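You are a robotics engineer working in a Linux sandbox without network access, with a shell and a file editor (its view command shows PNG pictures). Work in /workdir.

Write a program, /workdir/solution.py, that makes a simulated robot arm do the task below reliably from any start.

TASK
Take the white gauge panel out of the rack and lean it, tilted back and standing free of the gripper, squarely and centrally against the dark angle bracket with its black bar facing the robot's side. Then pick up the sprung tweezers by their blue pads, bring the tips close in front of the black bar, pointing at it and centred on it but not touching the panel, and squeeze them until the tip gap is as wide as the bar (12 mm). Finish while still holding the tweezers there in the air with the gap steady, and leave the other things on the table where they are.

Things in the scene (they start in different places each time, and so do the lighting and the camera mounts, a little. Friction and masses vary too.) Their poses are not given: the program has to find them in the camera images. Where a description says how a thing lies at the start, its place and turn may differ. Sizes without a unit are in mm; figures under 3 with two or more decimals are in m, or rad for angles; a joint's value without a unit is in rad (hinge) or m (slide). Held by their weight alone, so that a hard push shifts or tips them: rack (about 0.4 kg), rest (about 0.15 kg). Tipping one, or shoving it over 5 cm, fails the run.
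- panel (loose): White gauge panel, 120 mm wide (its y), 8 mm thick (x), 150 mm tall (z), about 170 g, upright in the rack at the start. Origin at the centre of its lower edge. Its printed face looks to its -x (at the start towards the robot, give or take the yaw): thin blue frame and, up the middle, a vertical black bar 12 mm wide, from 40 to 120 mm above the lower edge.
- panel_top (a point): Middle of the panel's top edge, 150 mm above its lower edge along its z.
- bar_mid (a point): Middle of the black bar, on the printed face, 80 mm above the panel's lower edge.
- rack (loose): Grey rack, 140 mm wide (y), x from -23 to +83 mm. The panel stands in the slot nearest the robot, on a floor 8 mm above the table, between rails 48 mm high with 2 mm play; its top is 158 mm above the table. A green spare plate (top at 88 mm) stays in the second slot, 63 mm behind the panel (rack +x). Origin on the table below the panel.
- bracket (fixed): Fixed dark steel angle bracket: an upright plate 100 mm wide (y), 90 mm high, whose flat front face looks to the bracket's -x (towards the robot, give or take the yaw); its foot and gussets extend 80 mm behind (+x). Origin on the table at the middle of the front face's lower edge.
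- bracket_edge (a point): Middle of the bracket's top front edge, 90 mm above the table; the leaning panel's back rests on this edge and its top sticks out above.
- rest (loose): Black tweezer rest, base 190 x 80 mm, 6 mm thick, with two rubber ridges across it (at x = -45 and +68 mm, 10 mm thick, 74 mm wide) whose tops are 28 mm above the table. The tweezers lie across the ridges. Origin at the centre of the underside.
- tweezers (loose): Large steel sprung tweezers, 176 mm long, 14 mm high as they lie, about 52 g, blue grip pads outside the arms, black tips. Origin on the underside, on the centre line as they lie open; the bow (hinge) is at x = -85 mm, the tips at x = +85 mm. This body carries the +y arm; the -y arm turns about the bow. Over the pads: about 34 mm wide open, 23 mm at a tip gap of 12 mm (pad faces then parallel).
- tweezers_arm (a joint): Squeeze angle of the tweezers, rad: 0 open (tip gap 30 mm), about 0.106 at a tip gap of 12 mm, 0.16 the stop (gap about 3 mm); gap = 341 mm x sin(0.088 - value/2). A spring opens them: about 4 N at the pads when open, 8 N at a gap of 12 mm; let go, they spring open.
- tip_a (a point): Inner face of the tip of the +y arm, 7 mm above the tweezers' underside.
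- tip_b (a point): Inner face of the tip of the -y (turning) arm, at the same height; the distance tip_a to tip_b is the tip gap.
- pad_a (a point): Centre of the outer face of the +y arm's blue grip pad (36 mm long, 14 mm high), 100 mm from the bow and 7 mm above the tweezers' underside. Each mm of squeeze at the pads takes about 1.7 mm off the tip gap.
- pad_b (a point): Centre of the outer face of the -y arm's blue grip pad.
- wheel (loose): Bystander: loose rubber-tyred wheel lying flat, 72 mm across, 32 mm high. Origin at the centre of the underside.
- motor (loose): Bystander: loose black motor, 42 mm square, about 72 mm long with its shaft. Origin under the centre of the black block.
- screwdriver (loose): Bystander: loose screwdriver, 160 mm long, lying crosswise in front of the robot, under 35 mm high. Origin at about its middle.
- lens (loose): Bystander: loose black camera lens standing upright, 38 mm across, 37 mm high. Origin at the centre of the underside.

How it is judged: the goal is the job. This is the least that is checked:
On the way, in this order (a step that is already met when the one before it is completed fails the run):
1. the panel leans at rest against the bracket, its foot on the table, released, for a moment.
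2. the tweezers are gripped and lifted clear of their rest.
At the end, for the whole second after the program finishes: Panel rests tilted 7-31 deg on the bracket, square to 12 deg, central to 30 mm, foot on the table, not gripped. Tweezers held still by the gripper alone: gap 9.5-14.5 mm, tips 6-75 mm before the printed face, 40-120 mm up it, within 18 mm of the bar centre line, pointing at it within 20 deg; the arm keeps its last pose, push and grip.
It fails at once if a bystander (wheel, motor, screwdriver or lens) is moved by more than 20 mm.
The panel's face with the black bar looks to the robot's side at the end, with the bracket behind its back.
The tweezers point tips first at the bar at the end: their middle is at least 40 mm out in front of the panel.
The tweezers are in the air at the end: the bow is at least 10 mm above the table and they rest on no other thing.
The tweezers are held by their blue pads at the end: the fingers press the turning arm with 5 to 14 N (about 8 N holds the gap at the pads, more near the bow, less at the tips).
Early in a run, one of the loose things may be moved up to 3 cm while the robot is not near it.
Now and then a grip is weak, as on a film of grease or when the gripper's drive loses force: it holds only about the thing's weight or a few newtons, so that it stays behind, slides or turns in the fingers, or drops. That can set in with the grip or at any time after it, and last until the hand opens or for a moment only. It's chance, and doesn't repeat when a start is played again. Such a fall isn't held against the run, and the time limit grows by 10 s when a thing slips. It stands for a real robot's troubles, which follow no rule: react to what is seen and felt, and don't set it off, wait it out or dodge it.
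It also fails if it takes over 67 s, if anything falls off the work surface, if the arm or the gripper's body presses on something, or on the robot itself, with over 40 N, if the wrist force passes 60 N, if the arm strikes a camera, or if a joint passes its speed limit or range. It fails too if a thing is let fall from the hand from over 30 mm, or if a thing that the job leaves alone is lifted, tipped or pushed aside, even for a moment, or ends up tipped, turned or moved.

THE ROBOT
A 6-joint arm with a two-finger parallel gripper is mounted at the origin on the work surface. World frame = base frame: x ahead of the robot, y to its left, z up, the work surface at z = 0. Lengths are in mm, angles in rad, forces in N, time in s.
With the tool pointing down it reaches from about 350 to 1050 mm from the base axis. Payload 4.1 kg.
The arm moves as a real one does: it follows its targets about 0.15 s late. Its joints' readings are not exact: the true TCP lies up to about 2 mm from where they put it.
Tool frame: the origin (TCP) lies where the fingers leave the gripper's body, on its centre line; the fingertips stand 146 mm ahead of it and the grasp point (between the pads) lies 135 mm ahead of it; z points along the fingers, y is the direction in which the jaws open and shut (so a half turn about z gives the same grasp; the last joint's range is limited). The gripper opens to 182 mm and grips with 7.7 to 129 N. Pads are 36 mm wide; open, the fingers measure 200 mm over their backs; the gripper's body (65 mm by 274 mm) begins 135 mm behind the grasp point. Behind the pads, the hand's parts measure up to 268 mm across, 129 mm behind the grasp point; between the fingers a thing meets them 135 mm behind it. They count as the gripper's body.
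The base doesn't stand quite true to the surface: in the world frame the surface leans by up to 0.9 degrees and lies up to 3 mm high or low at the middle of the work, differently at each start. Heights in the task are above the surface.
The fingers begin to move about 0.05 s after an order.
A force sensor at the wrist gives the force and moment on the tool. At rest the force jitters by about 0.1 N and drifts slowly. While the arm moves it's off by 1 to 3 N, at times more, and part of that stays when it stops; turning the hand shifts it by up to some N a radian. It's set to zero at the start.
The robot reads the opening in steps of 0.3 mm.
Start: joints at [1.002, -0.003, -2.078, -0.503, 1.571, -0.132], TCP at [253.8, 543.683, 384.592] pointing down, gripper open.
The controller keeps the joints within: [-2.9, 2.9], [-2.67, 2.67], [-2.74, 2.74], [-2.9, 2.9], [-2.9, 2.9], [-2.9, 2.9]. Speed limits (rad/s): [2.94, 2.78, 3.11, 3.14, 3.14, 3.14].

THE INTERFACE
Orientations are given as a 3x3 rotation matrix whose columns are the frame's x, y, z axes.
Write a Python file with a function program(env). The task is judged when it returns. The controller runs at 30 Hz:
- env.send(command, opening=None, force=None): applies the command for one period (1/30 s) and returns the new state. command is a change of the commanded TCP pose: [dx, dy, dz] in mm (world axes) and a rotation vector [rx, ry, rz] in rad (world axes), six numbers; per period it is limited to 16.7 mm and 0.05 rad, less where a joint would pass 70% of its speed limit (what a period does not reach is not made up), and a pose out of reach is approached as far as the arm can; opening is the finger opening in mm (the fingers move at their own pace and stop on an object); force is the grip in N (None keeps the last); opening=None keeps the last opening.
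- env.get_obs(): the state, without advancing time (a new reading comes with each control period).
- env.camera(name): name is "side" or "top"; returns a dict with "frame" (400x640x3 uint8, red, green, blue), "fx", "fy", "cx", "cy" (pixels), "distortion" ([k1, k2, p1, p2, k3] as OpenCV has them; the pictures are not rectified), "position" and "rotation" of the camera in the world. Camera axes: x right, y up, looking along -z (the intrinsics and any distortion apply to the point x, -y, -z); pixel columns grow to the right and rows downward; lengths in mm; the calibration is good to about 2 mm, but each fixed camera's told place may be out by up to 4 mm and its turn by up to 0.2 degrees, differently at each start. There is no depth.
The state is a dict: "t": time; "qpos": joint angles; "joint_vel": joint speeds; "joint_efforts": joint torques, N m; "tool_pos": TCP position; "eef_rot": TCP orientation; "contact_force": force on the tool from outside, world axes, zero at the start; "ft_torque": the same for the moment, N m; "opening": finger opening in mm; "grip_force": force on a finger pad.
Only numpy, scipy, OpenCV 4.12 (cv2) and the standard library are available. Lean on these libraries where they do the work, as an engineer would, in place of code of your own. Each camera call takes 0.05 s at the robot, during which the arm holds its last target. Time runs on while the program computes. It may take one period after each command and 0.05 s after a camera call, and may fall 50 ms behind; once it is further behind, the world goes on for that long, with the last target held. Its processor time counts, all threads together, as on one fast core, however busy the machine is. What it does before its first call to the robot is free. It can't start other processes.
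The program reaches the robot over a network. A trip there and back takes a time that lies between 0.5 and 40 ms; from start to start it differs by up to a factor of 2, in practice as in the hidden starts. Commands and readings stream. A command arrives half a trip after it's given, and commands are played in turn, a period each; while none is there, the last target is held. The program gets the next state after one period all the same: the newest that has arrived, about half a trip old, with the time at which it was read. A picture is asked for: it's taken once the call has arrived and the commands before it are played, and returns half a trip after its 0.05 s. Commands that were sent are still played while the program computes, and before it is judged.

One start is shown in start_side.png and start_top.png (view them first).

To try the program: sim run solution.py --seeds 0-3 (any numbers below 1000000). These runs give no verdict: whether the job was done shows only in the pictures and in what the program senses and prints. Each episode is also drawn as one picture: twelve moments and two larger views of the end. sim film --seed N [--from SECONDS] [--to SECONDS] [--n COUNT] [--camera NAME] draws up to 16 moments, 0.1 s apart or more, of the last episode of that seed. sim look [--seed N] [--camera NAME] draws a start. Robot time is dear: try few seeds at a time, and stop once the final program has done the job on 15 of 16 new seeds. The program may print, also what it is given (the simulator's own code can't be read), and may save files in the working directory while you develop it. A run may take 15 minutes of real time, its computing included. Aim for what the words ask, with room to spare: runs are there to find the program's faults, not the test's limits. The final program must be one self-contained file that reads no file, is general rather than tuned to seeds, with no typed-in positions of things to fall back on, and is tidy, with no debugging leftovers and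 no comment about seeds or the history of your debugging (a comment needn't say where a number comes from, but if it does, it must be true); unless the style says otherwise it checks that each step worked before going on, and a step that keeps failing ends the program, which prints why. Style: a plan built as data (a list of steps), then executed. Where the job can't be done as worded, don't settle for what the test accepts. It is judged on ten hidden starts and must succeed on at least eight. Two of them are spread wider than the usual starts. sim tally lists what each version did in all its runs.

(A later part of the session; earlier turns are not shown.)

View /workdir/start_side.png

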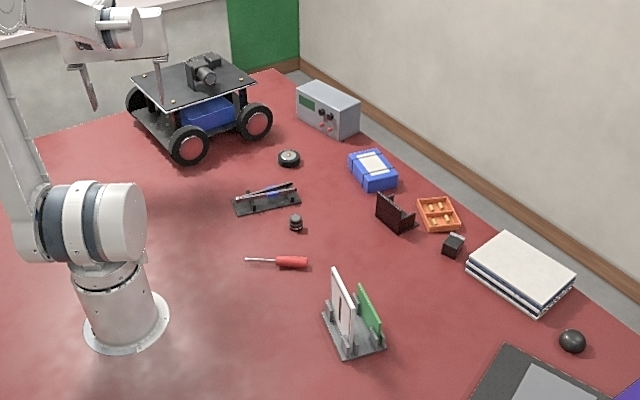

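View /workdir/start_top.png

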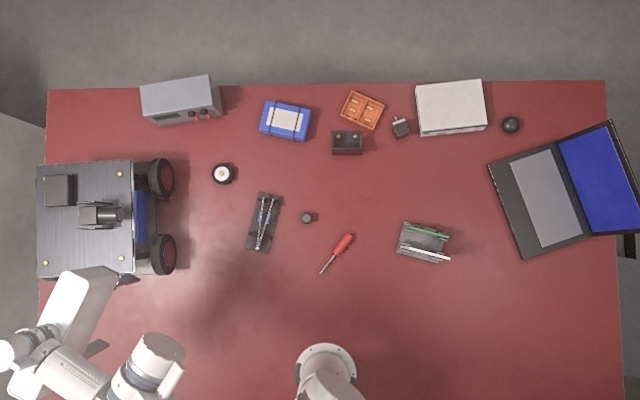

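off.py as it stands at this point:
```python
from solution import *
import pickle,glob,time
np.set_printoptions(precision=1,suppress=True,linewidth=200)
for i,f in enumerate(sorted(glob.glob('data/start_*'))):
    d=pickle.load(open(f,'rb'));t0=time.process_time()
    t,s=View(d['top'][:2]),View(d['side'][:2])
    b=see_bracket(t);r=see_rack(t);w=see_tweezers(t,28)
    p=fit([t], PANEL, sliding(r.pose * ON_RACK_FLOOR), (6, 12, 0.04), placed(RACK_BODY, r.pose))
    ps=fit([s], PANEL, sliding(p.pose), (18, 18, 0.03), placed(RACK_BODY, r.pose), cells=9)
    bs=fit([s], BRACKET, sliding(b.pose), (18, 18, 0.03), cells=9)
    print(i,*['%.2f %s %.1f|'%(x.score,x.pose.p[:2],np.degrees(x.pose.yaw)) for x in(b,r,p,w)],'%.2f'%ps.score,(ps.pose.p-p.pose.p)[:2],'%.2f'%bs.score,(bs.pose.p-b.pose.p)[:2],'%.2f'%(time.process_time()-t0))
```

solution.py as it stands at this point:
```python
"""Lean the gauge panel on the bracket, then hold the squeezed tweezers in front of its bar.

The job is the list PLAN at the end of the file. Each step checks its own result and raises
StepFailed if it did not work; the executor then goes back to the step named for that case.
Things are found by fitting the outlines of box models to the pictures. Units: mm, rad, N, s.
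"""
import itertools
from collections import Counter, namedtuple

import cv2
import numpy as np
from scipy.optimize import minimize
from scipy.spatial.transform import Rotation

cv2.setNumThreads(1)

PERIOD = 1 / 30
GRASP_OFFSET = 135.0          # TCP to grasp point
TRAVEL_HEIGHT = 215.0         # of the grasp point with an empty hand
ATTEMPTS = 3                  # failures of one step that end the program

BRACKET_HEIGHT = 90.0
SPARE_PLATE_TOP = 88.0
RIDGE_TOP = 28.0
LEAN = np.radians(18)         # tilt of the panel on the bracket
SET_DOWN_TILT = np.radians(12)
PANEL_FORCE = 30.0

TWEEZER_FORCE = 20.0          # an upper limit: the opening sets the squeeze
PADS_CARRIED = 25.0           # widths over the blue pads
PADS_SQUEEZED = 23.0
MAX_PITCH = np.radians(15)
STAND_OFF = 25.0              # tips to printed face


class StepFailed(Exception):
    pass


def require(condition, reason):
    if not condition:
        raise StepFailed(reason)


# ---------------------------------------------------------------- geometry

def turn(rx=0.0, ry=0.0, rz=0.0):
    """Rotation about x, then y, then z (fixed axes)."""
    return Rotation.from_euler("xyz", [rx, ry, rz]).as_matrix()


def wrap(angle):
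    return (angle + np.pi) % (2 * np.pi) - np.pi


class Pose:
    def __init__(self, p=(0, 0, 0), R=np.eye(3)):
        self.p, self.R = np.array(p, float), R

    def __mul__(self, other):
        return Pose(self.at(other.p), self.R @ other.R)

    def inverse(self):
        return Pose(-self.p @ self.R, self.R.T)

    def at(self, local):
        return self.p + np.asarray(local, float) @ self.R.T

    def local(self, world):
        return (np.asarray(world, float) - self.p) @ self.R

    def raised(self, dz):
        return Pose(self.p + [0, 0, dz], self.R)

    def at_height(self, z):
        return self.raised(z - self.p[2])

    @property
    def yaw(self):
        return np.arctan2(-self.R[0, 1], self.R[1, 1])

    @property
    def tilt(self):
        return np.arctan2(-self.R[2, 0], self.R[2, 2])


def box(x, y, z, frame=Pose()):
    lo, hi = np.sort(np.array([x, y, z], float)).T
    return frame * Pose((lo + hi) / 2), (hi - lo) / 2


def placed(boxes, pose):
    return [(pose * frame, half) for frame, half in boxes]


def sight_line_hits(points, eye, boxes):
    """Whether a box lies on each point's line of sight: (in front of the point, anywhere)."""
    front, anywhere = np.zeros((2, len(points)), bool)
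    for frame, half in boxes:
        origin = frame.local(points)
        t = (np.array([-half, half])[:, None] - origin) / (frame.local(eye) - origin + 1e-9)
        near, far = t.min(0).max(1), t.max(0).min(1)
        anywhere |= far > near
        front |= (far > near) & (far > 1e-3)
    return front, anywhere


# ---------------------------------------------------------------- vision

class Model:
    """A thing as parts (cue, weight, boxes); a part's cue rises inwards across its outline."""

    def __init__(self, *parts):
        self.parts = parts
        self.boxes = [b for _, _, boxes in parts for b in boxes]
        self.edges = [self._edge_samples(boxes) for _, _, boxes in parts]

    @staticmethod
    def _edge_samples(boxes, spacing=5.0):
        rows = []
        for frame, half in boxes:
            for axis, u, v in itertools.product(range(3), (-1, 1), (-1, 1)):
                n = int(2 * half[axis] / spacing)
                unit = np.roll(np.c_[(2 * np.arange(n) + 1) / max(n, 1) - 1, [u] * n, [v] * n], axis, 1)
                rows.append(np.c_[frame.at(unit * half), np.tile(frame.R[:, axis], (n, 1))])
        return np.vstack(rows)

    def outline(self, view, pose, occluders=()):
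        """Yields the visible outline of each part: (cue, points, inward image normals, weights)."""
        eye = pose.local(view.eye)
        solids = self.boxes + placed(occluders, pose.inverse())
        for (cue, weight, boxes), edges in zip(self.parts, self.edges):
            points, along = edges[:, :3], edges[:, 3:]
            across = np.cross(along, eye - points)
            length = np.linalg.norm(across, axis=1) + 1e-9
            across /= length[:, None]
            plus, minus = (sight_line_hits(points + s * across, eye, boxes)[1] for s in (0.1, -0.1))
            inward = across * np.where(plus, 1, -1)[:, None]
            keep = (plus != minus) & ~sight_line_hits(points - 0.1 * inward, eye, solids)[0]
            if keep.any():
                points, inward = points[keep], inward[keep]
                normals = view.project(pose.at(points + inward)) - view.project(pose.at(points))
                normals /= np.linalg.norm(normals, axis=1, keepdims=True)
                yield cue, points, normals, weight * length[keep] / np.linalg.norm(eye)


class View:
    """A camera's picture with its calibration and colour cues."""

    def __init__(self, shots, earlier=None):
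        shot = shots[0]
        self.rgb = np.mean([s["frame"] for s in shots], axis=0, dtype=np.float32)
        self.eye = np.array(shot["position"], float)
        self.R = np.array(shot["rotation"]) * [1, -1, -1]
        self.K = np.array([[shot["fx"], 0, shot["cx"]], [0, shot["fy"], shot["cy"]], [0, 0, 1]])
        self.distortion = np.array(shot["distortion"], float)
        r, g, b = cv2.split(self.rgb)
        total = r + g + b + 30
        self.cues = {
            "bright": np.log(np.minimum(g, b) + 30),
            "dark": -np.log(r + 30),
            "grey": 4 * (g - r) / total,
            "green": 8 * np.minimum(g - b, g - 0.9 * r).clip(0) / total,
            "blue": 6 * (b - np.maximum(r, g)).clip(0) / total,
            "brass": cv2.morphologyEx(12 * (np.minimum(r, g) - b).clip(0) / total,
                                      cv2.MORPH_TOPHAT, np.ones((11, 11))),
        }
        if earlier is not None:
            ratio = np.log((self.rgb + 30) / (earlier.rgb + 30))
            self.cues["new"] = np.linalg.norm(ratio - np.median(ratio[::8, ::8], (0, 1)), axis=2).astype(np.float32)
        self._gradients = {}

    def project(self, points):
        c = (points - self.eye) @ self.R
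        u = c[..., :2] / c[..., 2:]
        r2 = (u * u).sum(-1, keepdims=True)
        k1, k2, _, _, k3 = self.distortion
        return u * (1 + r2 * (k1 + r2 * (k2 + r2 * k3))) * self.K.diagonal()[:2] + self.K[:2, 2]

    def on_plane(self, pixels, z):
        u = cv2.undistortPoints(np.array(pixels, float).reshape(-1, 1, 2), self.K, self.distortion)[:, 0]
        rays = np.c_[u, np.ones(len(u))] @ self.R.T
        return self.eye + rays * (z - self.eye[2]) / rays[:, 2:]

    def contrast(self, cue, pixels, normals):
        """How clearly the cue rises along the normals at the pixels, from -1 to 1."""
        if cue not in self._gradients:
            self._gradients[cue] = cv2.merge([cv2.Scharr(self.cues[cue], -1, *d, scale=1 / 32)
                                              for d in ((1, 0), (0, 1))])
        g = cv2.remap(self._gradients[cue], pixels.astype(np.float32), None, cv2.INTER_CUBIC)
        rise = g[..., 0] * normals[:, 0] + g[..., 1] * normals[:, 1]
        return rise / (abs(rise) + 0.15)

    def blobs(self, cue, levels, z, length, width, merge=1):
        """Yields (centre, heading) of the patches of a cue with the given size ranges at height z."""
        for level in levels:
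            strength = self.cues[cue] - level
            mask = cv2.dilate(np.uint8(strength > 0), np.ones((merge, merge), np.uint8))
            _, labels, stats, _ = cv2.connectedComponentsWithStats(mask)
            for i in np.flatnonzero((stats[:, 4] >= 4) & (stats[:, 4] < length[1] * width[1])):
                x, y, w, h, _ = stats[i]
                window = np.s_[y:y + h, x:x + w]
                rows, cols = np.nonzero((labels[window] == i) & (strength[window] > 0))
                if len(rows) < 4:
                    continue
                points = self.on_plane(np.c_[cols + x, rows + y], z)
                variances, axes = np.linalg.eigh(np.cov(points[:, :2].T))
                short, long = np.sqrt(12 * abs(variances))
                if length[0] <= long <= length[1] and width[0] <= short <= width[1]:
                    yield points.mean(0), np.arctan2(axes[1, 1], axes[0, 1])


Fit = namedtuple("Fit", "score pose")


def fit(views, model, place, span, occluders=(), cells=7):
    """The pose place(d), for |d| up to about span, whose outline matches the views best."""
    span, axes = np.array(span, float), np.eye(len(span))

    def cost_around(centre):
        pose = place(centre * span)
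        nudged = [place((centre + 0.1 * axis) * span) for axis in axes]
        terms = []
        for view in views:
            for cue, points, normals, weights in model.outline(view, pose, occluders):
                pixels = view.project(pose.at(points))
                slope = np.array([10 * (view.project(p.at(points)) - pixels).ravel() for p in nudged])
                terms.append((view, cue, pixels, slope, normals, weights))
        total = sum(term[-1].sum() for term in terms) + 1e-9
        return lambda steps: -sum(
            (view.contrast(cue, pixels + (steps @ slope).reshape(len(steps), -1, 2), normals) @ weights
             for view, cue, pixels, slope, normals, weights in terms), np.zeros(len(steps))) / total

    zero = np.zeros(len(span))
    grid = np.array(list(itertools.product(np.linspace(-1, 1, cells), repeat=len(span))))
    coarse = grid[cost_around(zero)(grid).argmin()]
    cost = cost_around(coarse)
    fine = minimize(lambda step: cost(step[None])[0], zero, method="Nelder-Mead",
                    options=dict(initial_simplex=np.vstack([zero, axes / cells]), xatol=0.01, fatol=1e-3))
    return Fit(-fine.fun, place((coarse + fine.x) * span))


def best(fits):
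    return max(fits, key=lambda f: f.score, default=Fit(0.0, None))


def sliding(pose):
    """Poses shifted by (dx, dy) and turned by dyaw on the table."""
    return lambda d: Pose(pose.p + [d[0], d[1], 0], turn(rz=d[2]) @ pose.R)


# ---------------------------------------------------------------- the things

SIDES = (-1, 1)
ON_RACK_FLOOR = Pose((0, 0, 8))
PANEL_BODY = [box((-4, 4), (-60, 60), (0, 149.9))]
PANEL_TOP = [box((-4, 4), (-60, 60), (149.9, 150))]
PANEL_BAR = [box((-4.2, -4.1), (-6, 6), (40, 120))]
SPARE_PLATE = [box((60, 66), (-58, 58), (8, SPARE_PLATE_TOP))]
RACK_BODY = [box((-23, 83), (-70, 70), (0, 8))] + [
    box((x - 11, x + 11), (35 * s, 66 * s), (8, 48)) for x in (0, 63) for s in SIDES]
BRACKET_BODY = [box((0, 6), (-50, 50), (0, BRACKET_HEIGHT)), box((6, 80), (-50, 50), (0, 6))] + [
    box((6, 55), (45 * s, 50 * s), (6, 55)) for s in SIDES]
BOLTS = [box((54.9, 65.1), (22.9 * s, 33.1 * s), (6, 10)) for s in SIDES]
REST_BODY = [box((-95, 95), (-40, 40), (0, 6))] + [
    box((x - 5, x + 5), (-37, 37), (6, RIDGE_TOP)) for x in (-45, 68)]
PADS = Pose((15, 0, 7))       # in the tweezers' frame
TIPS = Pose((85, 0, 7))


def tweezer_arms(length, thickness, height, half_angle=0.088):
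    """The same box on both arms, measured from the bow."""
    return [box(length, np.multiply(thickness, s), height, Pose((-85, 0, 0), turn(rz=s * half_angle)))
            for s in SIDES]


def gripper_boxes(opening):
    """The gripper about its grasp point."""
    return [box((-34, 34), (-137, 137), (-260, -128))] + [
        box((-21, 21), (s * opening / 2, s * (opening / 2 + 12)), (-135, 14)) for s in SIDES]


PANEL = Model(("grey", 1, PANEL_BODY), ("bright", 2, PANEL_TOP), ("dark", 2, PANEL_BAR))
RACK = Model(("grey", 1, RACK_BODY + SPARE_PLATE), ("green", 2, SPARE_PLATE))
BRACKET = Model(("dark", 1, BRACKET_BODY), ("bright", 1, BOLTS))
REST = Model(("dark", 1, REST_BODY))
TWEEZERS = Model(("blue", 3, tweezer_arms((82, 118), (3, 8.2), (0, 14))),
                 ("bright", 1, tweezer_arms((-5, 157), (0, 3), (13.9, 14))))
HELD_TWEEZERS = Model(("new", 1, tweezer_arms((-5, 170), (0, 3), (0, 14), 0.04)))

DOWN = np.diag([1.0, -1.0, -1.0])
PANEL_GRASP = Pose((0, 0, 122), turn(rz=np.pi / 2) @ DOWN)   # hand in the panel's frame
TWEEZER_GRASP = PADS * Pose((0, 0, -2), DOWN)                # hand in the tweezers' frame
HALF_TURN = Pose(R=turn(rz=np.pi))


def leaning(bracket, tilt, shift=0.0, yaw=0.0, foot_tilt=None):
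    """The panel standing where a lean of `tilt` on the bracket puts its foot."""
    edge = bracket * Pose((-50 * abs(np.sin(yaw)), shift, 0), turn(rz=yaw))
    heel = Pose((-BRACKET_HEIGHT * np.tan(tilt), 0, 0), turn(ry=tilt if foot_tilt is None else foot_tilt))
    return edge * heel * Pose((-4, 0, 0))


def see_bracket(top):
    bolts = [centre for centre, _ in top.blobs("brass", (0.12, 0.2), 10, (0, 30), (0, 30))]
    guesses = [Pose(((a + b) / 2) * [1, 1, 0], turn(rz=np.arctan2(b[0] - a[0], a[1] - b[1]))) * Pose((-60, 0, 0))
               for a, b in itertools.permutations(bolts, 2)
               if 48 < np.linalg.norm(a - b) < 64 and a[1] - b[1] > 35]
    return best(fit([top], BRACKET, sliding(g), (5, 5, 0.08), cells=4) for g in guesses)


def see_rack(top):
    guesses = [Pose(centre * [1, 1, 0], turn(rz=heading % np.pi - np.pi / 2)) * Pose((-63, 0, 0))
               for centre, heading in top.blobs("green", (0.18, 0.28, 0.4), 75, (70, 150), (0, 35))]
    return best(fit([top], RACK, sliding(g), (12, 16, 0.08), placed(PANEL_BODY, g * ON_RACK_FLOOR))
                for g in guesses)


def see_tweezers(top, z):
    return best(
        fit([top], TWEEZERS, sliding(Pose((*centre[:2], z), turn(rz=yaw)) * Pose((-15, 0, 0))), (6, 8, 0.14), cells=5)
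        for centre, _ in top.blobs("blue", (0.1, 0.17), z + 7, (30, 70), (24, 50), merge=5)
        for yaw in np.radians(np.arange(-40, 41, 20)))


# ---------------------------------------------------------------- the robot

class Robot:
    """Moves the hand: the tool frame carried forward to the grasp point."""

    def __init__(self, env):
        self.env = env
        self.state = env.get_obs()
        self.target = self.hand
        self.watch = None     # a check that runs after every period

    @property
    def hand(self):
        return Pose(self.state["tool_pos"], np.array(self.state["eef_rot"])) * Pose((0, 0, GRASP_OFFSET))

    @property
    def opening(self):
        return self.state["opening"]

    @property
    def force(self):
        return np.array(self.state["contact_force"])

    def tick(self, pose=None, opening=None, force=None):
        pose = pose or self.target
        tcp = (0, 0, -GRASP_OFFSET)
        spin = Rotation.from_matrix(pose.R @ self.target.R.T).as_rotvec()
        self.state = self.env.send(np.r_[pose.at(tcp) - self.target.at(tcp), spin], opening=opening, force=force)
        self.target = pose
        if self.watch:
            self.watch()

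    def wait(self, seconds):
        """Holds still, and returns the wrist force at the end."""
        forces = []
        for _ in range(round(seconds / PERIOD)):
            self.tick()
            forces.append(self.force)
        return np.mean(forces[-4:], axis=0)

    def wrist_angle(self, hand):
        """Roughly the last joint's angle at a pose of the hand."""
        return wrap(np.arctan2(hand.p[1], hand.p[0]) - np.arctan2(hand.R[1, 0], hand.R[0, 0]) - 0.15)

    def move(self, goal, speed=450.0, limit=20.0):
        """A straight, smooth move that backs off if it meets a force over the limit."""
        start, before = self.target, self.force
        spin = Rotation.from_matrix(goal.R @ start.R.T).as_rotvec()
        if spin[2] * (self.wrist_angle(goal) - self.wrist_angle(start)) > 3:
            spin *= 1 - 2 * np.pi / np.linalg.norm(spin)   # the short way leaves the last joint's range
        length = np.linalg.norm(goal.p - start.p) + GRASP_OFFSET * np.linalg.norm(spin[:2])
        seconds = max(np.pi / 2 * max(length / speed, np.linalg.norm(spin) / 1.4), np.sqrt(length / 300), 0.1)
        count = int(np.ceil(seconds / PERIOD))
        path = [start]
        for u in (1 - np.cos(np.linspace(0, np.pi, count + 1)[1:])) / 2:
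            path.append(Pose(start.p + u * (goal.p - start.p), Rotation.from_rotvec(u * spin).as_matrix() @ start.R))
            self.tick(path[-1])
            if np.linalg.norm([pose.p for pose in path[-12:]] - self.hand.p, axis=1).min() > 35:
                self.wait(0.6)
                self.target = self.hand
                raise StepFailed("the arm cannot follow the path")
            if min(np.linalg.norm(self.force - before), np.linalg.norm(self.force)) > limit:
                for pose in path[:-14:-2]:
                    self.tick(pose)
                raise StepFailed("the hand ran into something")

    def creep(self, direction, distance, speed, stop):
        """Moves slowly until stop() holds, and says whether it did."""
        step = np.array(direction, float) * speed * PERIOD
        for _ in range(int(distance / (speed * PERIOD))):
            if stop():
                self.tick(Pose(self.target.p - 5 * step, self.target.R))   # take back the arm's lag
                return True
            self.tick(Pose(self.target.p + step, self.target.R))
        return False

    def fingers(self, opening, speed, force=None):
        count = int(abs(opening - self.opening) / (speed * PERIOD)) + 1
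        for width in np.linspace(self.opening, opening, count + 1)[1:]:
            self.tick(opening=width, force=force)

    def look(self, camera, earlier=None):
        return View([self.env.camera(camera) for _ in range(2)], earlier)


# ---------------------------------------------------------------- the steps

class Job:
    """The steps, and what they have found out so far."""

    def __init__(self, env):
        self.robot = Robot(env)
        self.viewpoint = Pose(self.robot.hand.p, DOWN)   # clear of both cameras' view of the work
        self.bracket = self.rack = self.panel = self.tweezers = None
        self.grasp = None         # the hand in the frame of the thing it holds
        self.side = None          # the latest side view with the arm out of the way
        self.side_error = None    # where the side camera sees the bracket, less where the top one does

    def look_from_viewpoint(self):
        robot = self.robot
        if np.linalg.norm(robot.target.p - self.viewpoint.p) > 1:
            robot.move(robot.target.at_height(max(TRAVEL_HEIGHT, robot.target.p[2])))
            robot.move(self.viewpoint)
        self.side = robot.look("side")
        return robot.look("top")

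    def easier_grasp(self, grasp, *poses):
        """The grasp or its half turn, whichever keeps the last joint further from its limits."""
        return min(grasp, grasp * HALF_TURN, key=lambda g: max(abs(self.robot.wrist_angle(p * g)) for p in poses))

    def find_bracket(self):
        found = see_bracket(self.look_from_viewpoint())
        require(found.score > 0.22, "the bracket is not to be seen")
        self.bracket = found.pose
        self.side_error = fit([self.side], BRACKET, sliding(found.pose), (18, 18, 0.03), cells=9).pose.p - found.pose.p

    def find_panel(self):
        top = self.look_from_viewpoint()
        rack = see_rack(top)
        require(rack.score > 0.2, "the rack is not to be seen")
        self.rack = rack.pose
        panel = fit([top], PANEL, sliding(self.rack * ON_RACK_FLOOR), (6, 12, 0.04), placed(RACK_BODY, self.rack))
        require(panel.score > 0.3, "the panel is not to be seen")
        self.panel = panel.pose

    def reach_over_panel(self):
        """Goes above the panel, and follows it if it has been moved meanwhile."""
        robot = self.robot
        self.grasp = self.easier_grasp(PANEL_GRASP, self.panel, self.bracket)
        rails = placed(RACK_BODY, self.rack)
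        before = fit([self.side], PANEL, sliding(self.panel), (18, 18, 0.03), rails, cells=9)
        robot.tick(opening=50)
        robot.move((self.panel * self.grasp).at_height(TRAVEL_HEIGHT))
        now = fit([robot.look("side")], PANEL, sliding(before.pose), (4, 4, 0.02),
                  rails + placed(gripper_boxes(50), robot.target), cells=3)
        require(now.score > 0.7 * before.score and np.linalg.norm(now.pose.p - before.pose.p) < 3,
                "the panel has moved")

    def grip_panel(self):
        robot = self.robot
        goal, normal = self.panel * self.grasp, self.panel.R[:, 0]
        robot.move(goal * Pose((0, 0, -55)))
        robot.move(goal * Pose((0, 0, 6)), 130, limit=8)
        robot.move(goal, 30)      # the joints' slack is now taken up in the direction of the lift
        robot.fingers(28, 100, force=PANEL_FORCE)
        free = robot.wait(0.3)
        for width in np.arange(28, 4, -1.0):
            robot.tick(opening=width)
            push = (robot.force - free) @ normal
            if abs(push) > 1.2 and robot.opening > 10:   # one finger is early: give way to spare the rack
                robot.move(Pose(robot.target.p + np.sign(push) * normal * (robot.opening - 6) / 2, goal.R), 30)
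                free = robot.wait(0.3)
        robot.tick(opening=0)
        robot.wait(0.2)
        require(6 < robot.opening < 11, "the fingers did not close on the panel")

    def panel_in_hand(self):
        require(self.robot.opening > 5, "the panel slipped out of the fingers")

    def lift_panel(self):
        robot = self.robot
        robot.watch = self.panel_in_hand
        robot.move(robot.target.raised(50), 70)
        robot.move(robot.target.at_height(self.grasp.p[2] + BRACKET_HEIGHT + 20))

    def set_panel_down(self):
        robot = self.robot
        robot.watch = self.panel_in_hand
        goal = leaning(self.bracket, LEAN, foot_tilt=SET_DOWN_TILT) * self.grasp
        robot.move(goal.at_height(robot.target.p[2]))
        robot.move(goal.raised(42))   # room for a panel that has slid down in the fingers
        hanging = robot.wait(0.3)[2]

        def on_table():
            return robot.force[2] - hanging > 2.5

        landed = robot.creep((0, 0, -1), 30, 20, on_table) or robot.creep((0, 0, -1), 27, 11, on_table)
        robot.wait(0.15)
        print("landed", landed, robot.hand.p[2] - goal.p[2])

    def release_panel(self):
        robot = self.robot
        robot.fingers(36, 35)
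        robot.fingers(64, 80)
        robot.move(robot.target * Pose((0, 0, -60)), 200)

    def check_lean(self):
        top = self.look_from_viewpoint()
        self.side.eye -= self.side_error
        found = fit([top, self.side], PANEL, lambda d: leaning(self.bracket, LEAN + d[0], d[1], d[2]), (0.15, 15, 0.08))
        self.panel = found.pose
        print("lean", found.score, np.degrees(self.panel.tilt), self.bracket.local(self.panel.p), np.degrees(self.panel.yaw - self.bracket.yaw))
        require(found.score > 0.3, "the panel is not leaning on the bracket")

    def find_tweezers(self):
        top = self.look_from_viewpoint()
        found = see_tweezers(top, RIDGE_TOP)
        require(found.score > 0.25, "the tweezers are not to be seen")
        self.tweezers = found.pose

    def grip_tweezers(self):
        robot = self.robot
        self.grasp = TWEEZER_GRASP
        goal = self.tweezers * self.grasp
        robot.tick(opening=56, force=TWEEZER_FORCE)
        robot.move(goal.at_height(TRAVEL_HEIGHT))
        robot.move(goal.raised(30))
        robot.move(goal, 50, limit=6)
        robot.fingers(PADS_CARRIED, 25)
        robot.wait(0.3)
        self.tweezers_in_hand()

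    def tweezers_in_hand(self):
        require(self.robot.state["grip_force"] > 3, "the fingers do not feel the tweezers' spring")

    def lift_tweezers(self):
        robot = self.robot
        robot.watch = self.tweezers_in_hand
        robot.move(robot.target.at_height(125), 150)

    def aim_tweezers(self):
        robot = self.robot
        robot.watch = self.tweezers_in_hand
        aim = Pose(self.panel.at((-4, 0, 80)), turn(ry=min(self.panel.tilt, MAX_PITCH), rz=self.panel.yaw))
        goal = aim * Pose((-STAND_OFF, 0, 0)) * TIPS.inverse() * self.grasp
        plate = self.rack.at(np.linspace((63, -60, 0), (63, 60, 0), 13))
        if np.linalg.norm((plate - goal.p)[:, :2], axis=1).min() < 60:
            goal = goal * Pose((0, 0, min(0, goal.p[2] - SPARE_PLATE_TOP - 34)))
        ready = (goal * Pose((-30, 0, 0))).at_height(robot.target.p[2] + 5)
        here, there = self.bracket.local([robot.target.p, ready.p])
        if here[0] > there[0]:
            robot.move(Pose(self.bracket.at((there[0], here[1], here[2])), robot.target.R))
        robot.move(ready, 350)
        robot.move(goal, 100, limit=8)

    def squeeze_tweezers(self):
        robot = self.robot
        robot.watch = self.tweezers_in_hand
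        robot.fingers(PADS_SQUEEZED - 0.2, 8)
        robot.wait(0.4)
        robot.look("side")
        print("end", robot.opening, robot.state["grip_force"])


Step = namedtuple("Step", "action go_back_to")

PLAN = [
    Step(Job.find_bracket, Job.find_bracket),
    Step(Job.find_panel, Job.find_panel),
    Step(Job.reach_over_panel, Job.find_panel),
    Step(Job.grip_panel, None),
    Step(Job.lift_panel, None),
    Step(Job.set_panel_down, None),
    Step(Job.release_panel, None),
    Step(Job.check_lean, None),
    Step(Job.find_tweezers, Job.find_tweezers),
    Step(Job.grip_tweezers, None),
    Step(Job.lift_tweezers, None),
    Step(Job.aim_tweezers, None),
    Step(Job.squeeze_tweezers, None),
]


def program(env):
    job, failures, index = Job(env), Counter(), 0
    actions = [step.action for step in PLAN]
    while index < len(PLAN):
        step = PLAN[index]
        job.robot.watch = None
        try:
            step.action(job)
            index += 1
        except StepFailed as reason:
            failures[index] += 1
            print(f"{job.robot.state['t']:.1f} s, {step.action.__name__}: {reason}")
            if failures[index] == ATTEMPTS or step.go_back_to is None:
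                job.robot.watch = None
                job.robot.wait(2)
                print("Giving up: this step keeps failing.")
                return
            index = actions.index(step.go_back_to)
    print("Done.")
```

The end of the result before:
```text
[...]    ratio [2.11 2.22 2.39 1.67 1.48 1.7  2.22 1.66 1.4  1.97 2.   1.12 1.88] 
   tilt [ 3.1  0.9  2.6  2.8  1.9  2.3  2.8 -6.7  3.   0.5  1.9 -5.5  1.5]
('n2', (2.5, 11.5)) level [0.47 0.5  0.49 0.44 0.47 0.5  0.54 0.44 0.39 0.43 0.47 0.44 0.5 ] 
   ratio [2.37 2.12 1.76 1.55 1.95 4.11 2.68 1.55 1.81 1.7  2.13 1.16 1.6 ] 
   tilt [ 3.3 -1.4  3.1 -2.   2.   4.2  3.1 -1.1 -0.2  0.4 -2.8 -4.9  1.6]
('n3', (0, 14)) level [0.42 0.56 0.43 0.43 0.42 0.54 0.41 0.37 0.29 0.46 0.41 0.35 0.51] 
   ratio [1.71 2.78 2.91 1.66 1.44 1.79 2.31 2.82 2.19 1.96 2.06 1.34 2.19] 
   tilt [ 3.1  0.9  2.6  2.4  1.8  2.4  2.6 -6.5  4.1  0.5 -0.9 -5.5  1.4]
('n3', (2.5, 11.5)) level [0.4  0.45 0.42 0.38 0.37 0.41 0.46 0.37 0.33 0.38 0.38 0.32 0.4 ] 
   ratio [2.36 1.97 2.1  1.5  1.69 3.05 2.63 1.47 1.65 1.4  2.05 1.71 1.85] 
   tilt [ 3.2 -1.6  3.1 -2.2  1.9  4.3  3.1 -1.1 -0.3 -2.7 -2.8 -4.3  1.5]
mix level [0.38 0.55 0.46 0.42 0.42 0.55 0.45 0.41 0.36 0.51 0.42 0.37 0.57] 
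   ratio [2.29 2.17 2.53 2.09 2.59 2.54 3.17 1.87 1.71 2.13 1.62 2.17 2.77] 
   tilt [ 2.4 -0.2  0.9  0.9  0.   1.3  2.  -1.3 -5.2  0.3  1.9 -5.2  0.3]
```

```bash
cd /workdir; python3 - <<'E'
s=open('solution.py').read()
def rep(a,b):
    global s
    assert s.count(a)==1,a
    s=s.replace(a,b)
def between(a,b,new):
    global s
    i=s.index(a);j=s.index(b,i) if b else len(s)
    s=s[:i]+new+s[j:]
between('PERIOD = 1','def require','''PERIOD = 1 / 30
GRASP_OFFSET = 135.0          # TCP to grasp point
FINGERTIP = 11.0              # grasp point to fingertips
TRAVEL_HEIGHT = 215.0         # of the grasp point with an empty hand
ATTEMPTS = 3                  # failures of one step that end the program

BRACKET_HEIGHT = 90.0
SPARE_PLATE_TOP = 88.0
RIDGE_TOP = 28.0

LEAN = np.radians(16)         # tilt of the panel where its foot has room
STEEPEST_LEAN = np.radians(10)
PANEL_FORCE = 30.0
FIRST_LIFT = 25.0             # leaves the panel's foot between the rack's rails

TWEEZER_FORCE = 20.0          # an upper limit: the opening sets the squeeze
PADS_CARRIED = 25.0           # width over the blue pads on the way
PADS_SQUEEZED = 23.0          # and at a tip gap of 12 mm
TWEEZER_HEIGHT = 150.0        # of the grasp point on the way
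STAND_OFF = 25.0              # tips to printed face


class StepFailed(Exception):
    pass


class Slipped(StepFailed):
    """The held thing slid, turned or fell, or the grip went weak."""


''')
rep('''def require(condition, reason):
    if not condition:
        raise StepFailed(reason)''','''def require(condition, reason, failure=StepFailed):
    if not condition:
        raise failure(reason)''')
rep('''StepFailed if it did not work; the executor then goes back to the step named for that case.''','''StepFailed if it did not work; the executor then goes back to the step that PLAN names for it.''')
rep('''"blue": 6 * (b - np.maximum(r, g)).clip(0) / total,''','''"blue": 6 * (b - g).clip(0) / total,''')
between('''            self.cues["new"] =''','        self._gradients = {}','''            ratio -= np.median(ratio[::8, ::8], (0, 1))
            hue = ratio[..., 1:].mean(2) - ratio[..., 0]
            self.cues["new"] = np.hypot(np.linalg.norm(ratio, axis=2), 3 * hue)
''')
rep('''    def contrast(self''','''    def sample(self, image, points):
        pixels = self.project(points).astype(np.float32).reshape(-1, points.shape[-2], 2)
        return cv2.remap(np.float32(image), pixels, None, cv2.INTER_LINEAR).reshape(points.shape[:-1])

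    def contrast(self''')
rep('''Fit = namedtuple''','''    def small_things(self):
        """Mask of what differs in colour from the table around it."""
        redness, red = -self.cues["grey"], self.rgb[..., 0]
        ratio = redness / (cv2.medianBlur(np.uint8(np.clip(150 * redness, 15, 255)), 61) / 150)
        return (ratio < 0.7) | ((ratio > 1.25) & (red > 1.08 * cv2.medianBlur(np.uint8(red), 61)))

    def bulky_things(self):
        """Mask of the wide patches that do not have the table's colour."""
        red = self.rgb[..., 0]
        mask = np.uint8((self.cues["grey"] > -0.13) | (red < 0.55 * np.median(red)))
        mask = cv2.morphologyEx(mask, cv2.MORPH_CLOSE, np.ones((5, 5)))
        return cv2.morphologyEx(mask, cv2.MORPH_OPEN, np.ones((39, 39)))


Fit = namedtuple''')
s=s.replace("axes[0, 1])\n\n\n    def small","axes[0, 1])\n\n    def small")
between('TWEEZERS = Model','# ---------------------------------------------------------------- the robot','''BOW = [box((-91, -80), (-4, 4), (13.9, 14))]
TWEEZERS = Model(("blue", 3, tweezer_arms((82, 118), (3, 8.2), (0, 14))),
                 ("bright", 1, tweezer_arms((5, 157), (0, 3), (13.9, 14)) + BOW))
HELD_TWEEZERS = Model(("new", 1, tweezer_arms((-5, 170), (0, 2), (2, 12), 0.035)),
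                      ("dark", 1, tweezer_arms((152, 170), (0, 2.1), (1.9, 12.1), 0.035)),
                      ("bright", 1, BOW))

DOWN = np.diag([1.0, -1.0, -1.0])
HALF_TURN = Pose(R=turn(rz=np.pi))
PANEL_GRASP = Pose((0, 0, 122), turn(rz=np.pi / 2) @ DOWN)   # hand in the panel's frame
TWEEZER_GRASP = PADS * Pose((0, 0, -2), DOWN)                # hand in the tweezers' frame


def leaning(bracket, tilt, shift=0.0, yaw=0.0):
    """The panel with its heel on the table and its back on the bracket's edge."""
    edge = bracket * Pose((-50 * abs(np.sin(yaw)), shift, 0), turn(rz=yaw))
    return edge * Pose((-BRACKET_HEIGHT * np.tan(tilt), 0, 0), turn(ry=tilt)) * Pose((-4, 0, 0))


def choose_lean(top, bracket):
    """The (tilt, sideways shift) nearest to the ideal that keeps the foot clear of other things."""
    ground = np.stack(np.meshgrid(np.arange(-70, -12.0), np.arange(-110, 110.0), 8.0), -1)[:, :, 0]
    things = ground[top.sample(top.small_things(), bracket.at(ground)) > 0.5]

    def cost(tilt, shift):
        toe = leaning(Pose(), tilt).at((-4, 0, 0))[0]
        room = np.hypot((toe - things[:, 0]).clip(0), (abs(things[:, 1] - shift) - 60).clip(0)).min(initial=10)
        overlap = (things[abs(things[:, 1] - shift) < 60, 0] - toe).max(initial=0)
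        return 4 * (overlap - min(room, 9)) + np.degrees(LEAN - tilt) + 0.5 * abs(shift)

    return min(itertools.product(np.linspace(STEEPEST_LEAN, LEAN, 7), np.arange(-20, 21, 4)), key=lambda c: cost(*c))


def floor_under(points, rest):
    """Height of the table, or of the tweezer rest on it, below the points."""
    height = np.zeros(len(points))
    for frame, half in placed(REST_BODY, rest):
        inside = (abs(frame.local(points)[:, :2]) < half[:2]).all(1)
        height[inside] = np.maximum(height[inside], frame.p[2] + half[2])
    return height


def settled(tweezers, rest):
    """The tweezers at the height and pitch at which the rest and the table carry them."""
    level = Pose(tweezers.p, turn(rz=tweezers.yaw))
    x = np.linspace(-90, 85, 71)
    floor = floor_under(level.at(np.outer(x, (1, 0, 0))), rest)
    height, pitch = min(((floor + x * np.tan(a)).max(), a) for a in np.radians(np.arange(-25, 26)))
    return level.at_height(height) * Pose(R=turn(ry=pitch))


def see_bracket(top):
    bolts = [centre for centre, _ in top.blobs("brass", (0.12, 0.2), 10, (0, 30), (0, 30))]
    guesses = [Pose(((a + b) / 2) * [1, 1, 0], turn(rz=np.arctan2(b[0] - a[0], a[1] - b[1]))) * Pose((-60, 0, 0))
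               for a, b in itertools.permutations(bolts, 2)
               if 48 < np.linalg.norm(a - b) < 64 and a[1] - b[1] > 35]
    return best(fit([top], BRACKET, sliding(g), (5, 5, 0.08), cells=4) for g in guesses)


def see_rack(top):
    guesses = [Pose(centre * [1, 1, 0], turn(rz=heading % np.pi - np.pi / 2)) * Pose((-63, 0, 0))
               for centre, heading in top.blobs("green", (0.18, 0.28, 0.4), 75, (70, 150), (0, 35))]
    return best(fit([top], RACK, sliding(g), (12, 16, 0.08), placed(PANEL_BODY, g * ON_RACK_FLOOR))
                for g in guesses)


def see_leaning_panel(views, bracket):
    return best(fit(views, PANEL, lambda d: leaning(bracket, tilt + d[0], shift + d[1], d[2]), (0.12, 15, 0.12))
                for tilt in np.radians((13, 27)) for shift in (-28, 0, 28))


def see_tweezers(top):
    rough = best(
        fit([top], TWEEZERS, sliding(Pose(centre, turn(rz=yaw)) * PADS.inverse()), (6, 8, 0.13), cells=5)
        for centre, _ in top.blobs("blue", (0.12, 0.2), RIDGE_TOP + 7, (30, 70), (22, 52), merge=5)
        for yaw in np.radians(np.arange(0, 360, 18)))
    return rough if rough.pose is None else fit([top], TWEEZERS, sliding(rough.pose), (8, 3, 0.04))


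def see_rest(top, guess):
    return best(fit([top], REST, sliding(Pose((*guess.p[:2], 0), turn(rz=guess.yaw + yaw))), (36, 36, 0.08), cells=11)
                for yaw in (-0.16, 0, 0.16))


def see_tweezer_turn(side, hand, grasp):
    """How far the held tweezers have turned in the fingers, tips down positive: (score, angle)."""
    pads = hand * grasp.inverse() * PADS
    found = best(fit([side], HELD_TWEEZERS,
                     lambda d: pads * Pose((d[0], 0, d[1]), turn(ry=angle + d[2])) * PADS.inverse(),
                     (10, 12, 0.13), placed(gripper_boxes(PADS_SQUEEZED), hand))
                 for angle in np.radians(np.arange(-112, 49, 16)))
    return found.score, (pads.inverse() * found.pose).tilt


''')
rep('''    def tick(self, pose''','''    @property
    def grip(self):
        return self.state["grip_force"]

    def tick(self, pose''')
rep('''    def fingers(self''','''    def lower_until_contact(self, direction, *legs):
        """Creeps over the legs (distance, speed) until something pushes up, and says whether it did."""
        hanging = self.wait(0.3)[2]
        return any(self.creep(direction, distance, speed, lambda: self.force[2] - hanging > 2.5)
                   for distance, speed in legs)

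    def fingers(self''')
between('class Job:',None,'''class Job:
    """The steps, and what they have found out so far."""

    def __init__(self, env):
        self.robot = Robot(env)
        self.viewpoint = Pose(self.robot.hand.p, DOWN)   # clear of both cameras' view of the work
        self.top = self.side = None   # the latest views with the arm out of the way
        self.side_error = np.zeros(3)  # where the side camera sees the bracket, less where the top one does
        self.bracket = self.rack = self.panel = self.rest = self.tweezers = None
        self.panel_seen = None        # the panel before the grip, as the side camera alone places it
        self.panel_leans = False
        self.lean = None              # the chosen (tilt, shift)
        self.grasp = None             # the hand in the frame of the thing it holds
        self.pickup = None            # the hand where it closed on that thing
        self.tweezer_turn = 0.0

    def look_from_viewpoint(self):
        robot = self.robot
        if np.linalg.norm(robot.target.p - self.viewpoint.p) > 1:
            robot.move(robot.target.at_height(max(TRAVEL_HEIGHT, robot.target.p[2])))
            robot.move(self.viewpoint)
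        self.side, self.top = self.look_side(), robot.look("top")

    def look_side(self, earlier=None):
        view = self.robot.look("side", earlier)
        view.eye -= self.side_error
        return view

    def easier_grasp(self, grasp, *poses):
        """The grasp or its half turn, whichever keeps the last joint further from its limits."""
        return min(grasp, grasp * HALF_TURN, key=lambda g: max(abs(self.robot.wrist_angle(p * g)) for p in poses))

    # ------------------------------------------------------------ the panel

    def panel_not_leaning(self):
        return not self.panel_leans

    def hand_not_free(self):
        return self.pickup is not None

    def keep_panel(self):
        require(self.robot.opening > 5, "the panel slipped out of the fingers", Slipped)

    def leans_well(self, panel):
        seen = self.bracket.inverse() * panel
        return 8.5 < np.degrees(seen.tilt) < 25 and abs(np.degrees(seen.yaw)) < 6 and abs(seen.p[1] - self.lean[1]) < 10

    def find_bracket(self):
        self.look_from_viewpoint()
        found = see_bracket(self.top)
        require(found.score > 0.22, "the bracket is not to be seen")
        self.bracket = found.pose
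        self.side_error = fit([self.side], BRACKET, sliding(found.pose), (18, 18, 0.03), cells=9).pose.p - found.pose.p

    def put_panel_back(self):
        robot = self.robot
        if robot.opening > 5:
            robot.lower_until_contact((0, 0, -1), (robot.target.p[2] - self.pickup.p[2] + 3, 15))
        else:
            robot.move(robot.target.raised(30))
        self.release_panel()

    def find_panel(self):
        """Finds the panel in the rack or, after a slip, on the bracket."""
        self.look_from_viewpoint()
        rack = see_rack(self.top)
        require(rack.score > 0.2, "the rack is not to be seen")
        self.rack = rack.pose
        rails = placed(RACK_BODY, self.rack)
        racked = fit([self.top], PANEL, sliding(self.rack * ON_RACK_FLOOR), (8, 16, 0.04), rails, cells=9)
        racked_side = fit([self.side], PANEL, sliding(racked.pose), (14, 14, 0.03), rails, cells=9)
        if min(racked.score, racked_side.score) > 0.33:
            self.panel, self.panel_seen = racked.pose, racked_side
            self.lean = choose_lean(self.top, self.bracket)
            return
        found = see_leaning_panel([self.top, self.side], self.bracket)
        require(self.lean and found.score > 0.35, "the panel stands neither in the rack nor on the bracket")
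        self.panel, self.panel_leans = found.pose, self.leans_well(found.pose)
        self.panel_seen = fit([self.side], PANEL, sliding(found.pose), (6, 6, 0.03))

    def panel_shift(self, lift):
        """How far the side camera sees the panel from where it should be after the lift."""
        expected = self.panel_seen.pose.raised(lift)
        hiding = placed(RACK_BODY, self.rack) + placed(gripper_boxes(self.robot.opening), self.robot.target)
        now = fit([self.look_side()], PANEL, lambda d: expected * Pose((d[0], 0, d[1])), (8, 10), hiding, cells=9)
        return np.linalg.norm(now.pose.p - expected.p) if now.score > 0.65 * self.panel_seen.score else np.inf

    def reach_over_panel(self):
        self.grasp = self.easier_grasp(PANEL_GRASP, self.panel, self.bracket)
        self.robot.tick(opening=50)
        self.robot.move((self.panel * self.grasp).at_height(TRAVEL_HEIGHT))
        require(self.panel_shift(0) < 3, "the panel has moved")

    def grip_panel(self):
        robot = self.robot
        goal, normal = self.panel * self.grasp, self.panel.R[:, 0]
        self.pickup = goal
        robot.move(goal * Pose((0, 0, -55)))
        robot.move(goal * Pose((0, 0, 6)), 130, limit=8)
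        robot.move(goal, 30)      # the joints' slack is now taken up in the direction of the lift
        robot.fingers(28, 100, force=PANEL_FORCE)
        free = robot.wait(0.3)
        for width in np.arange(28, 4, -1.0):
            robot.tick(opening=width)
            push = (robot.force - free) @ normal
            if abs(push) > 1.2 and robot.opening > 10:   # one finger is early: give way to spare the rack
                robot.move(Pose(robot.target.p + np.sign(push) * normal * (robot.opening - 6) / 2, goal.R), 30)
                free = robot.wait(0.3)
        robot.tick(opening=0)
        robot.wait(0.2)
        require(6 < robot.opening < 11, "the fingers did not close on the panel")

    def lift_panel(self):
        robot = self.robot
        robot.watch = self.keep_panel
        robot.move(robot.target.raised(FIRST_LIFT), 60)
        robot.wait(0.2)
        require(self.panel_shift(FIRST_LIFT) < 9, "the panel did not rise with the hand", Slipped)
        require(robot.grip > 0.6 * PANEL_FORCE, "the grip on the panel went weak", Slipped)
        robot.move(robot.target.raised(25), 90)

    def carry_panel(self):
        """Ends with the tilted panel's back just off the bracket's edge and its foot above the bystanders."""
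        robot = self.robot
        robot.watch = self.keep_panel
        tilt, shift = self.lean
        start = leaning(self.bracket, tilt - np.radians(2), shift) * Pose((-11, 0, 50))
        height = self.grasp.p[2] + BRACKET_HEIGHT + 20
        robot.move(robot.target.at_height(height))
        robot.move((start * self.grasp).at_height(height))
        robot.move(start * self.grasp)
        robot.wait(0.3)
        normal, sideways, _ = start.R.T
        free = np.array(robot.state["ft_torque"])
        require(robot.creep(normal, 24, 11, lambda: (robot.state["ft_torque"] - free) @ sideways > 0.45),
                "the panel did not meet the bracket")
        robot.move(Pose(robot.target.p - 3 * normal, robot.target.R))

    def set_panel_down(self):
        """Slides the panel down in its own plane, so that its tilt on the bracket is the one it is held at."""
        robot = self.robot
        robot.watch = self.keep_panel
        require(robot.lower_until_contact(robot.target.R[:, 2], (38, 22), (26, 11)),
                "the panel's foot did not meet the table")
        robot.wait(0.15)

    def release_panel(self):
        robot = self.robot
        if robot.opening < 30:
            robot.fingers(30, 35)
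        robot.fingers(64, 80)
        robot.move(robot.target * Pose((0, 0, -60)), 200)
        self.pickup = None

    def check_lean(self):
        self.look_from_viewpoint()
        found = see_leaning_panel([self.top, self.side], self.bracket)
        require(found.score > 0.35 and self.leans_well(found.pose), "the panel does not lean as it should")
        self.panel, self.panel_leans = found.pose, True

    # ------------------------------------------------------------ the tweezers

    def keep_tweezers(self):
        require(self.robot.grip > 2, "the tweezers slipped out of the fingers", Slipped)
        require(self.robot.opening < PADS_CARRIED + 2.5, "the tweezers push the fingers open", Slipped)

    def carry_tweezers_to(self, hand):
        """Moves to above a pose, passing in front of the panel."""
        robot = self.robot
        robot.move(robot.target.at_height(TWEEZER_HEIGHT), 200)
        here, there = self.bracket.local([robot.target.p, hand.at_height(TWEEZER_HEIGHT).p])
        far, near = (here, there) if here[0] > there[0] else (there, here)
        if far[0] > near[0] + 10:
            robot.move(Pose(self.bracket.at((near[0], far[1], far[2])), robot.target.R))
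        robot.move(hand.at_height(TWEEZER_HEIGHT), 350)

    def put_tweezers_back(self):
        """Lays them where they lay; if they hang bow down, along an arc about the bow."""
        robot = self.robot
        if robot.grip > 2 and np.linalg.norm(robot.target.p - self.pickup.p) > 3:
            _, angle = see_tweezer_turn(self.look_side(self.side), robot.hand, self.grasp)
            droop = np.clip(-angle, 0, np.pi / 2)
            sunk = min(self.tweezers.p[2], 20.0)
            arc = [Pose(self.pickup.p + self.tweezers.R @ (100 * (np.cos(a) - 1), 0, max(100 * np.sin(a) - sunk, 0) + 3),
                        self.pickup.R) for a in np.linspace(droop, 0, 2 + int(droop / 0.4))]
            self.carry_tweezers_to(arc[0])
            robot.move(arc[0].raised(12), 150)
            for pose in arc:
                robot.move(pose, 100, limit=12)
            robot.wait(0.2)
        robot.fingers(50, 40)
        self.pickup = None

    def find_tweezers(self):
        self.look_from_viewpoint()
        found = see_tweezers(self.top)
        require(found.score > 0.27, "the tweezers are not to be seen")
        rest = see_rest(self.top, self.rest or found.pose)
        require(rest.score > 0.2, "the tweezer rest is not to be seen")
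        self.rest = rest.pose
        seen, eye = found.pose, self.top.eye
        slide = (settled(seen, self.rest).p[2] - seen.p[2]) / (seen.p[2] - eye[2])   # along the line of sight
        guess = settled(Pose(seen.p + slide * (seen.p - eye), seen.R), self.rest)
        self.tweezers = fit([self.top], TWEEZERS, sliding(guess), (4, 3, 0.03), cells=5).pose

    def grip_tweezers(self):
        robot = self.robot
        self.grasp = self.easier_grasp(TWEEZER_GRASP, self.tweezers, self.bracket)
        goal = self.tweezers * self.grasp

        body_ends = np.array([[(x, s * y, -135) for x in (-45, 0, 45) for y in (137, 170)] for s in SIDES])
        crowded = self.top.sample(self.top.bulky_things(), goal.at(body_ends)).any(1)
        roll = np.radians(14) * (int(crowded[0]) - int(crowded[1]))   # tips the body away from a bulky thing
        goal = (goal * Pose(R=turn(rx=roll))).raised(12 * abs(roll))

        fingertips = goal.at([(x, s * y, FINGERTIP) for x in (-18, 0, 18) for y in (12, 22, 32) for s in SIDES])
        floor = floor_under(fingertips, self.rest)
        headroom = (fingertips[:, 2] - floor).min()
        robot.tick(opening=52, force=TWEEZER_FORCE)
        robot.move(goal.at_height(TRAVEL_HEIGHT))
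        self.pickup = goal
        robot.move(goal.raised(35))
        if headroom > 8:
            robot.move(goal, 50, limit=6)
        else:                     # they lie low: feel for the surface and grip just above it
            robot.move(goal.raised(10 - headroom), 50, limit=6)
            require(robot.lower_until_contact((0, 0, -1), (20, 4)), "the fingertips did not meet the table")
            robot.move(robot.target.raised(3))
            self.grasp = self.grasp.raised(3 - headroom)
        self.pickup = robot.target
        robot.fingers(PADS_CARRIED, 25)
        robot.wait(0.3)
        self.keep_tweezers()

    def aimed_hand(self):
        """The hand with the tips before the middle of the bar, or higher if the spare plate is below it."""
        bar = Pose(self.panel.at((-4, 0, 80)), turn(ry=min(self.panel.tilt, LEAN), rz=self.panel.yaw))
        hand = bar * Pose((-STAND_OFF, 0, 0)) * TIPS.inverse() * self.grasp
        plate = self.rack.at(np.linspace((63, -60, 0), (63, 60, 0), 13))
        if np.linalg.norm((plate - hand.p)[:, :2], axis=1).min() < 60:
            return Pose(hand.p + bar.R[:, 2] * max(SPARE_PLATE_TOP + 32 - hand.p[2], 0), hand.R)
        return hand

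    def check_tweezers_straight(self):
        self.robot.wait(0.25)
        score, angle = see_tweezer_turn(self.look_side(self.side), self.robot.hand, self.grasp)
        require(score > 0.2 and abs(angle) < np.radians(10), "the tweezers have turned in the fingers", Slipped)

    def bring_tweezers(self):
        self.robot.watch = self.keep_tweezers
        hand = self.aimed_hand()
        self.carry_tweezers_to(Pose(hand.p - 20 * self.bracket.R[:, 0], hand.R))
        self.check_tweezers_straight()

    def aim_tweezers(self):
        self.robot.watch = self.keep_tweezers
        self.robot.move(self.aimed_hand(), 120, limit=8)

    def squeeze_tweezers(self):
        robot = self.robot
        robot.watch = self.keep_tweezers
        robot.fingers(PADS_SQUEEZED - 0.2, 8)
        self.check_tweezers_straight()
        robot.wait(0.15)
        require(abs(robot.opening - PADS_SQUEEZED) < 0.8 and 5.5 < robot.grip < 13,
                "the fingers do not hold the gap", Slipped)


# ---------------------------------------------------------------- the plan

# A step runs if its `needed` test is absent or true. When it fails the plan resumes at `on_slip`
# (the held thing slipped) or `on_failure` (anything else), or else at the step itself.
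Step = namedtuple("Step", "action needed on_failure on_slip", defaults=(None, None, None))

PLAN = [
    Step(Job.find_bracket),
    Step(Job.put_panel_back, Job.hand_not_free),
    Step(Job.find_panel),
    Step(Job.reach_over_panel, Job.panel_not_leaning, on_failure=Job.find_panel),
    Step(Job.grip_panel, Job.panel_not_leaning, on_failure=Job.put_panel_back),
    Step(Job.lift_panel, Job.panel_not_leaning, on_failure=Job.put_panel_back, on_slip=Job.put_panel_back),
    Step(Job.carry_panel, Job.panel_not_leaning, on_slip=Job.put_panel_back),
    Step(Job.set_panel_down, Job.panel_not_leaning, on_failure=Job.release_panel, on_slip=Job.put_panel_back),
    Step(Job.release_panel, Job.panel_not_leaning),
    Step(Job.check_lean, Job.panel_not_leaning, on_failure=Job.find_panel),
    Step(Job.put_tweezers_back, Job.hand_not_free),
    Step(Job.find_tweezers),
    Step(Job.grip_tweezers, on_failure=Job.put_tweezers_back, on_slip=Job.put_tweezers_back),
    Step(Job.bring_tweezers, on_slip=Job.put_tweezers_back),
    Step(Job.aim_tweezers, on_failure=Job.bring_tweezers, on_slip=Job.put_tweezers_back),
    Step(Job.squeeze_tweezers, on_slip=Job.put_tweezers_back),
]


def program(env):
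    job, failures, index = Job(env), Counter(), 0
    actions = [step.action for step in PLAN]
    while index < len(PLAN):
        step = PLAN[index]
        job.robot.watch = None
        try:
            if step.needed is None or step.needed(job):
                step.action(job)
            index += 1
        except StepFailed as failure:
            print(f"{job.robot.state['t']:.1f} s, {step.action.__name__}: {failure}")
            failures[index] += 1
            if failures[index] == ATTEMPTS:
                print(f"Giving up: {step.action.__name__} failed {ATTEMPTS} times ({failure}).")
                return
            resume = step.on_slip if isinstance(failure, Slipped) else step.on_failure
            index = actions.index(resume or step.action)
    print(f"Done: the panel leans at {np.degrees(job.panel.tilt):.0f} deg, and the tweezers' pads are held "
          f"{job.robot.opening:.1f} mm wide with {job.robot.grip:.1f} N.")
''')
rep("        self.tweezer_turn = 0.0\n","")
open('solution.py','w').write(s)
E
cat > off.py <<'E'
from solution import *
import pickle,glob,time
np.set_printoptions(precision=1,suppress=True,linewidth=200)
for i,f in enumerate(sorted(glob.glob('data/start_*'))):
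    d=pickle.load(open(f,'rb'));t0=time.process_time()
    t,s=View(d['top'][:2]),View(d['side'][:2])
    b=see_bracket(t);w=see_tweezers(t);r=see_rest(t,w.pose);st=settled(w.pose,r.pose)
    l=choose_lean(t,b.pose)
    body_ends = np.array([[(x, s * y, -135) for x in (-45, 0, 45) for y in (137, 170)] for s in SIDES])
    cr=t.sample(t.bulky_things(),(w.pose*TWEEZER_GRASP).at(body_ends)).any(1)
    print(i,*['%.2f %s %.1f|'%(x.score,x.pose.p[:2],np.degrees(x.pose.yaw)) for x in(b,w,r)],st.p[2],round(st.tilt,2),np.degrees(l[0]).round(),l[1],cr,'nolean %.2f'%see_leaning_panel([t,s],b.pose).score,'%.2f'%(time.process_time()-t0))
E
OMP_NUM_THREADS=1 python3 off.py
```

```text
0 0.38 [ 646.3 -159.2] 0.4| 0.39 [462.2 361.9] -0.6| 0.45 [469.6 362.7] 1.5| 27.999999999999996 -0.0 16.0 0 [ True False] nolean 0.17 0.53
1 0.38 [545.2  36.4] -9.7| 0.39 [501.9 277. ] -21.2| 0.42 [497.4 277. ] -20.4| 27.999999999999996 -0.0 16.0 0 [False False] nolean 0.18 0.53
2 0.43 [623.3  18.2] -5.2| 0.47 [462.  189.2] -17.5| 0.49 [457.  187.1] -15.2| 28.0 -0.0 10.0 0 [False False] nolean 0.06 0.60
3 0.48 [700.4  16. ] -6.3| 0.36 [468.1 301.6] -4.5| 0.44 [472.9 301.2] -1.1| 28.0 -0.0 16.0 0 [ True False] nolean 0.06 0.48
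4 0.41 [ 677.6 -119.3] 0.6| 0.46 [508.4 210.8] -2.9| 0.45 [512.9 208.5] -1.0| 27.999999999999996 -0.0 16.0 0 [False False] nolean 0.10 0.50
5 0.46 [643.6  99.4] -0.2| 0.41 [422.1 245.6] -12.8| 0.46 [419.  240.4] -13.5| 27.999999999999996 -0.0 16.0 0 [False False] nolean 0.05 0.58
6 0.42 [596.8  37.6] 7.0| 0.42 [442.5 368.4] 25.1| 0.44 [450.6 375.4] 25.9| 27.999999999999996 -0.0 16.0 0 [ True False] nolean 0.11 0.50
7 0.34 [688.9  22.3] -4.8| 0.41 [503.9 156.7] -7.2| 0.45 [499.6 154.2] -10.7| 27.999999999999996 -0.0 16.0 0 [False False] nolean 0.09 0.60
8 0.37 [609.4 -85.4] -5.1| 0.47 [481.2 119.6] -9.5| 0.42 [491.3 118.6] -8.8| 27.999999999999996 -0.0 16.0 0 [False False] nolean 0.17 0.59
9 0.50 [621.8 -29.7] -9.5| 0.45 [471.5 215.1] 26.7| 0.41 [475.9 210.3] 27.0| 27.999999999999996 -0.0 16.0 0 [False False] nolean 0.07 0.64
10 0.36 [594.5 168.7] -3.9| 0.39 [422.5 388.4] 19.3| 0.38 [429.9 387. ] 17.1| 28.0 -0.0 16.0 8 [ True False] nolean 0.16 0.57
11 0.42 [599.3 -85.7] 2.1| 0.43 [480.4 134.2] 15.6| 0.49 [479.7 133.9] 15.4| 27.999999999999996 -0.0 16.0 0 [False False] nolean 0.17 0.78
12 0.51 [703.1  42.1] -0.4| 0.48 [554.1 129.6] -0.3| 0.41 [556.2 126.9] 2.6| 28.0 -0.0 16.0 0 [False False] nolean 0.08 0.62
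13 0.36 [648.8 134.3] 8.6| 0.38 [442.  245.4] -5.2| 0.30 [439.1 249.3] -4.0| 27.999999999999996 -0.0 16.0 0 [False False] nolean 0.08 0.35
14 0.40 [645.5  32.9] -11.9| 0.38 [395.9 300.5] 1.7| 0.43 [402.5 299.2] 3.3| 28.0 -0.0 16.0 0 [ True False] nolean 0.09 0.56
15 0.32 [527.   64.6] 6.6| 0.44 [474.4 321.3] 11.2| 0.40 [476.4 325.9] 7.7| 27.999999999999996 -0.0 16.0 0 [ True False] nolean 0.14 0.66
```

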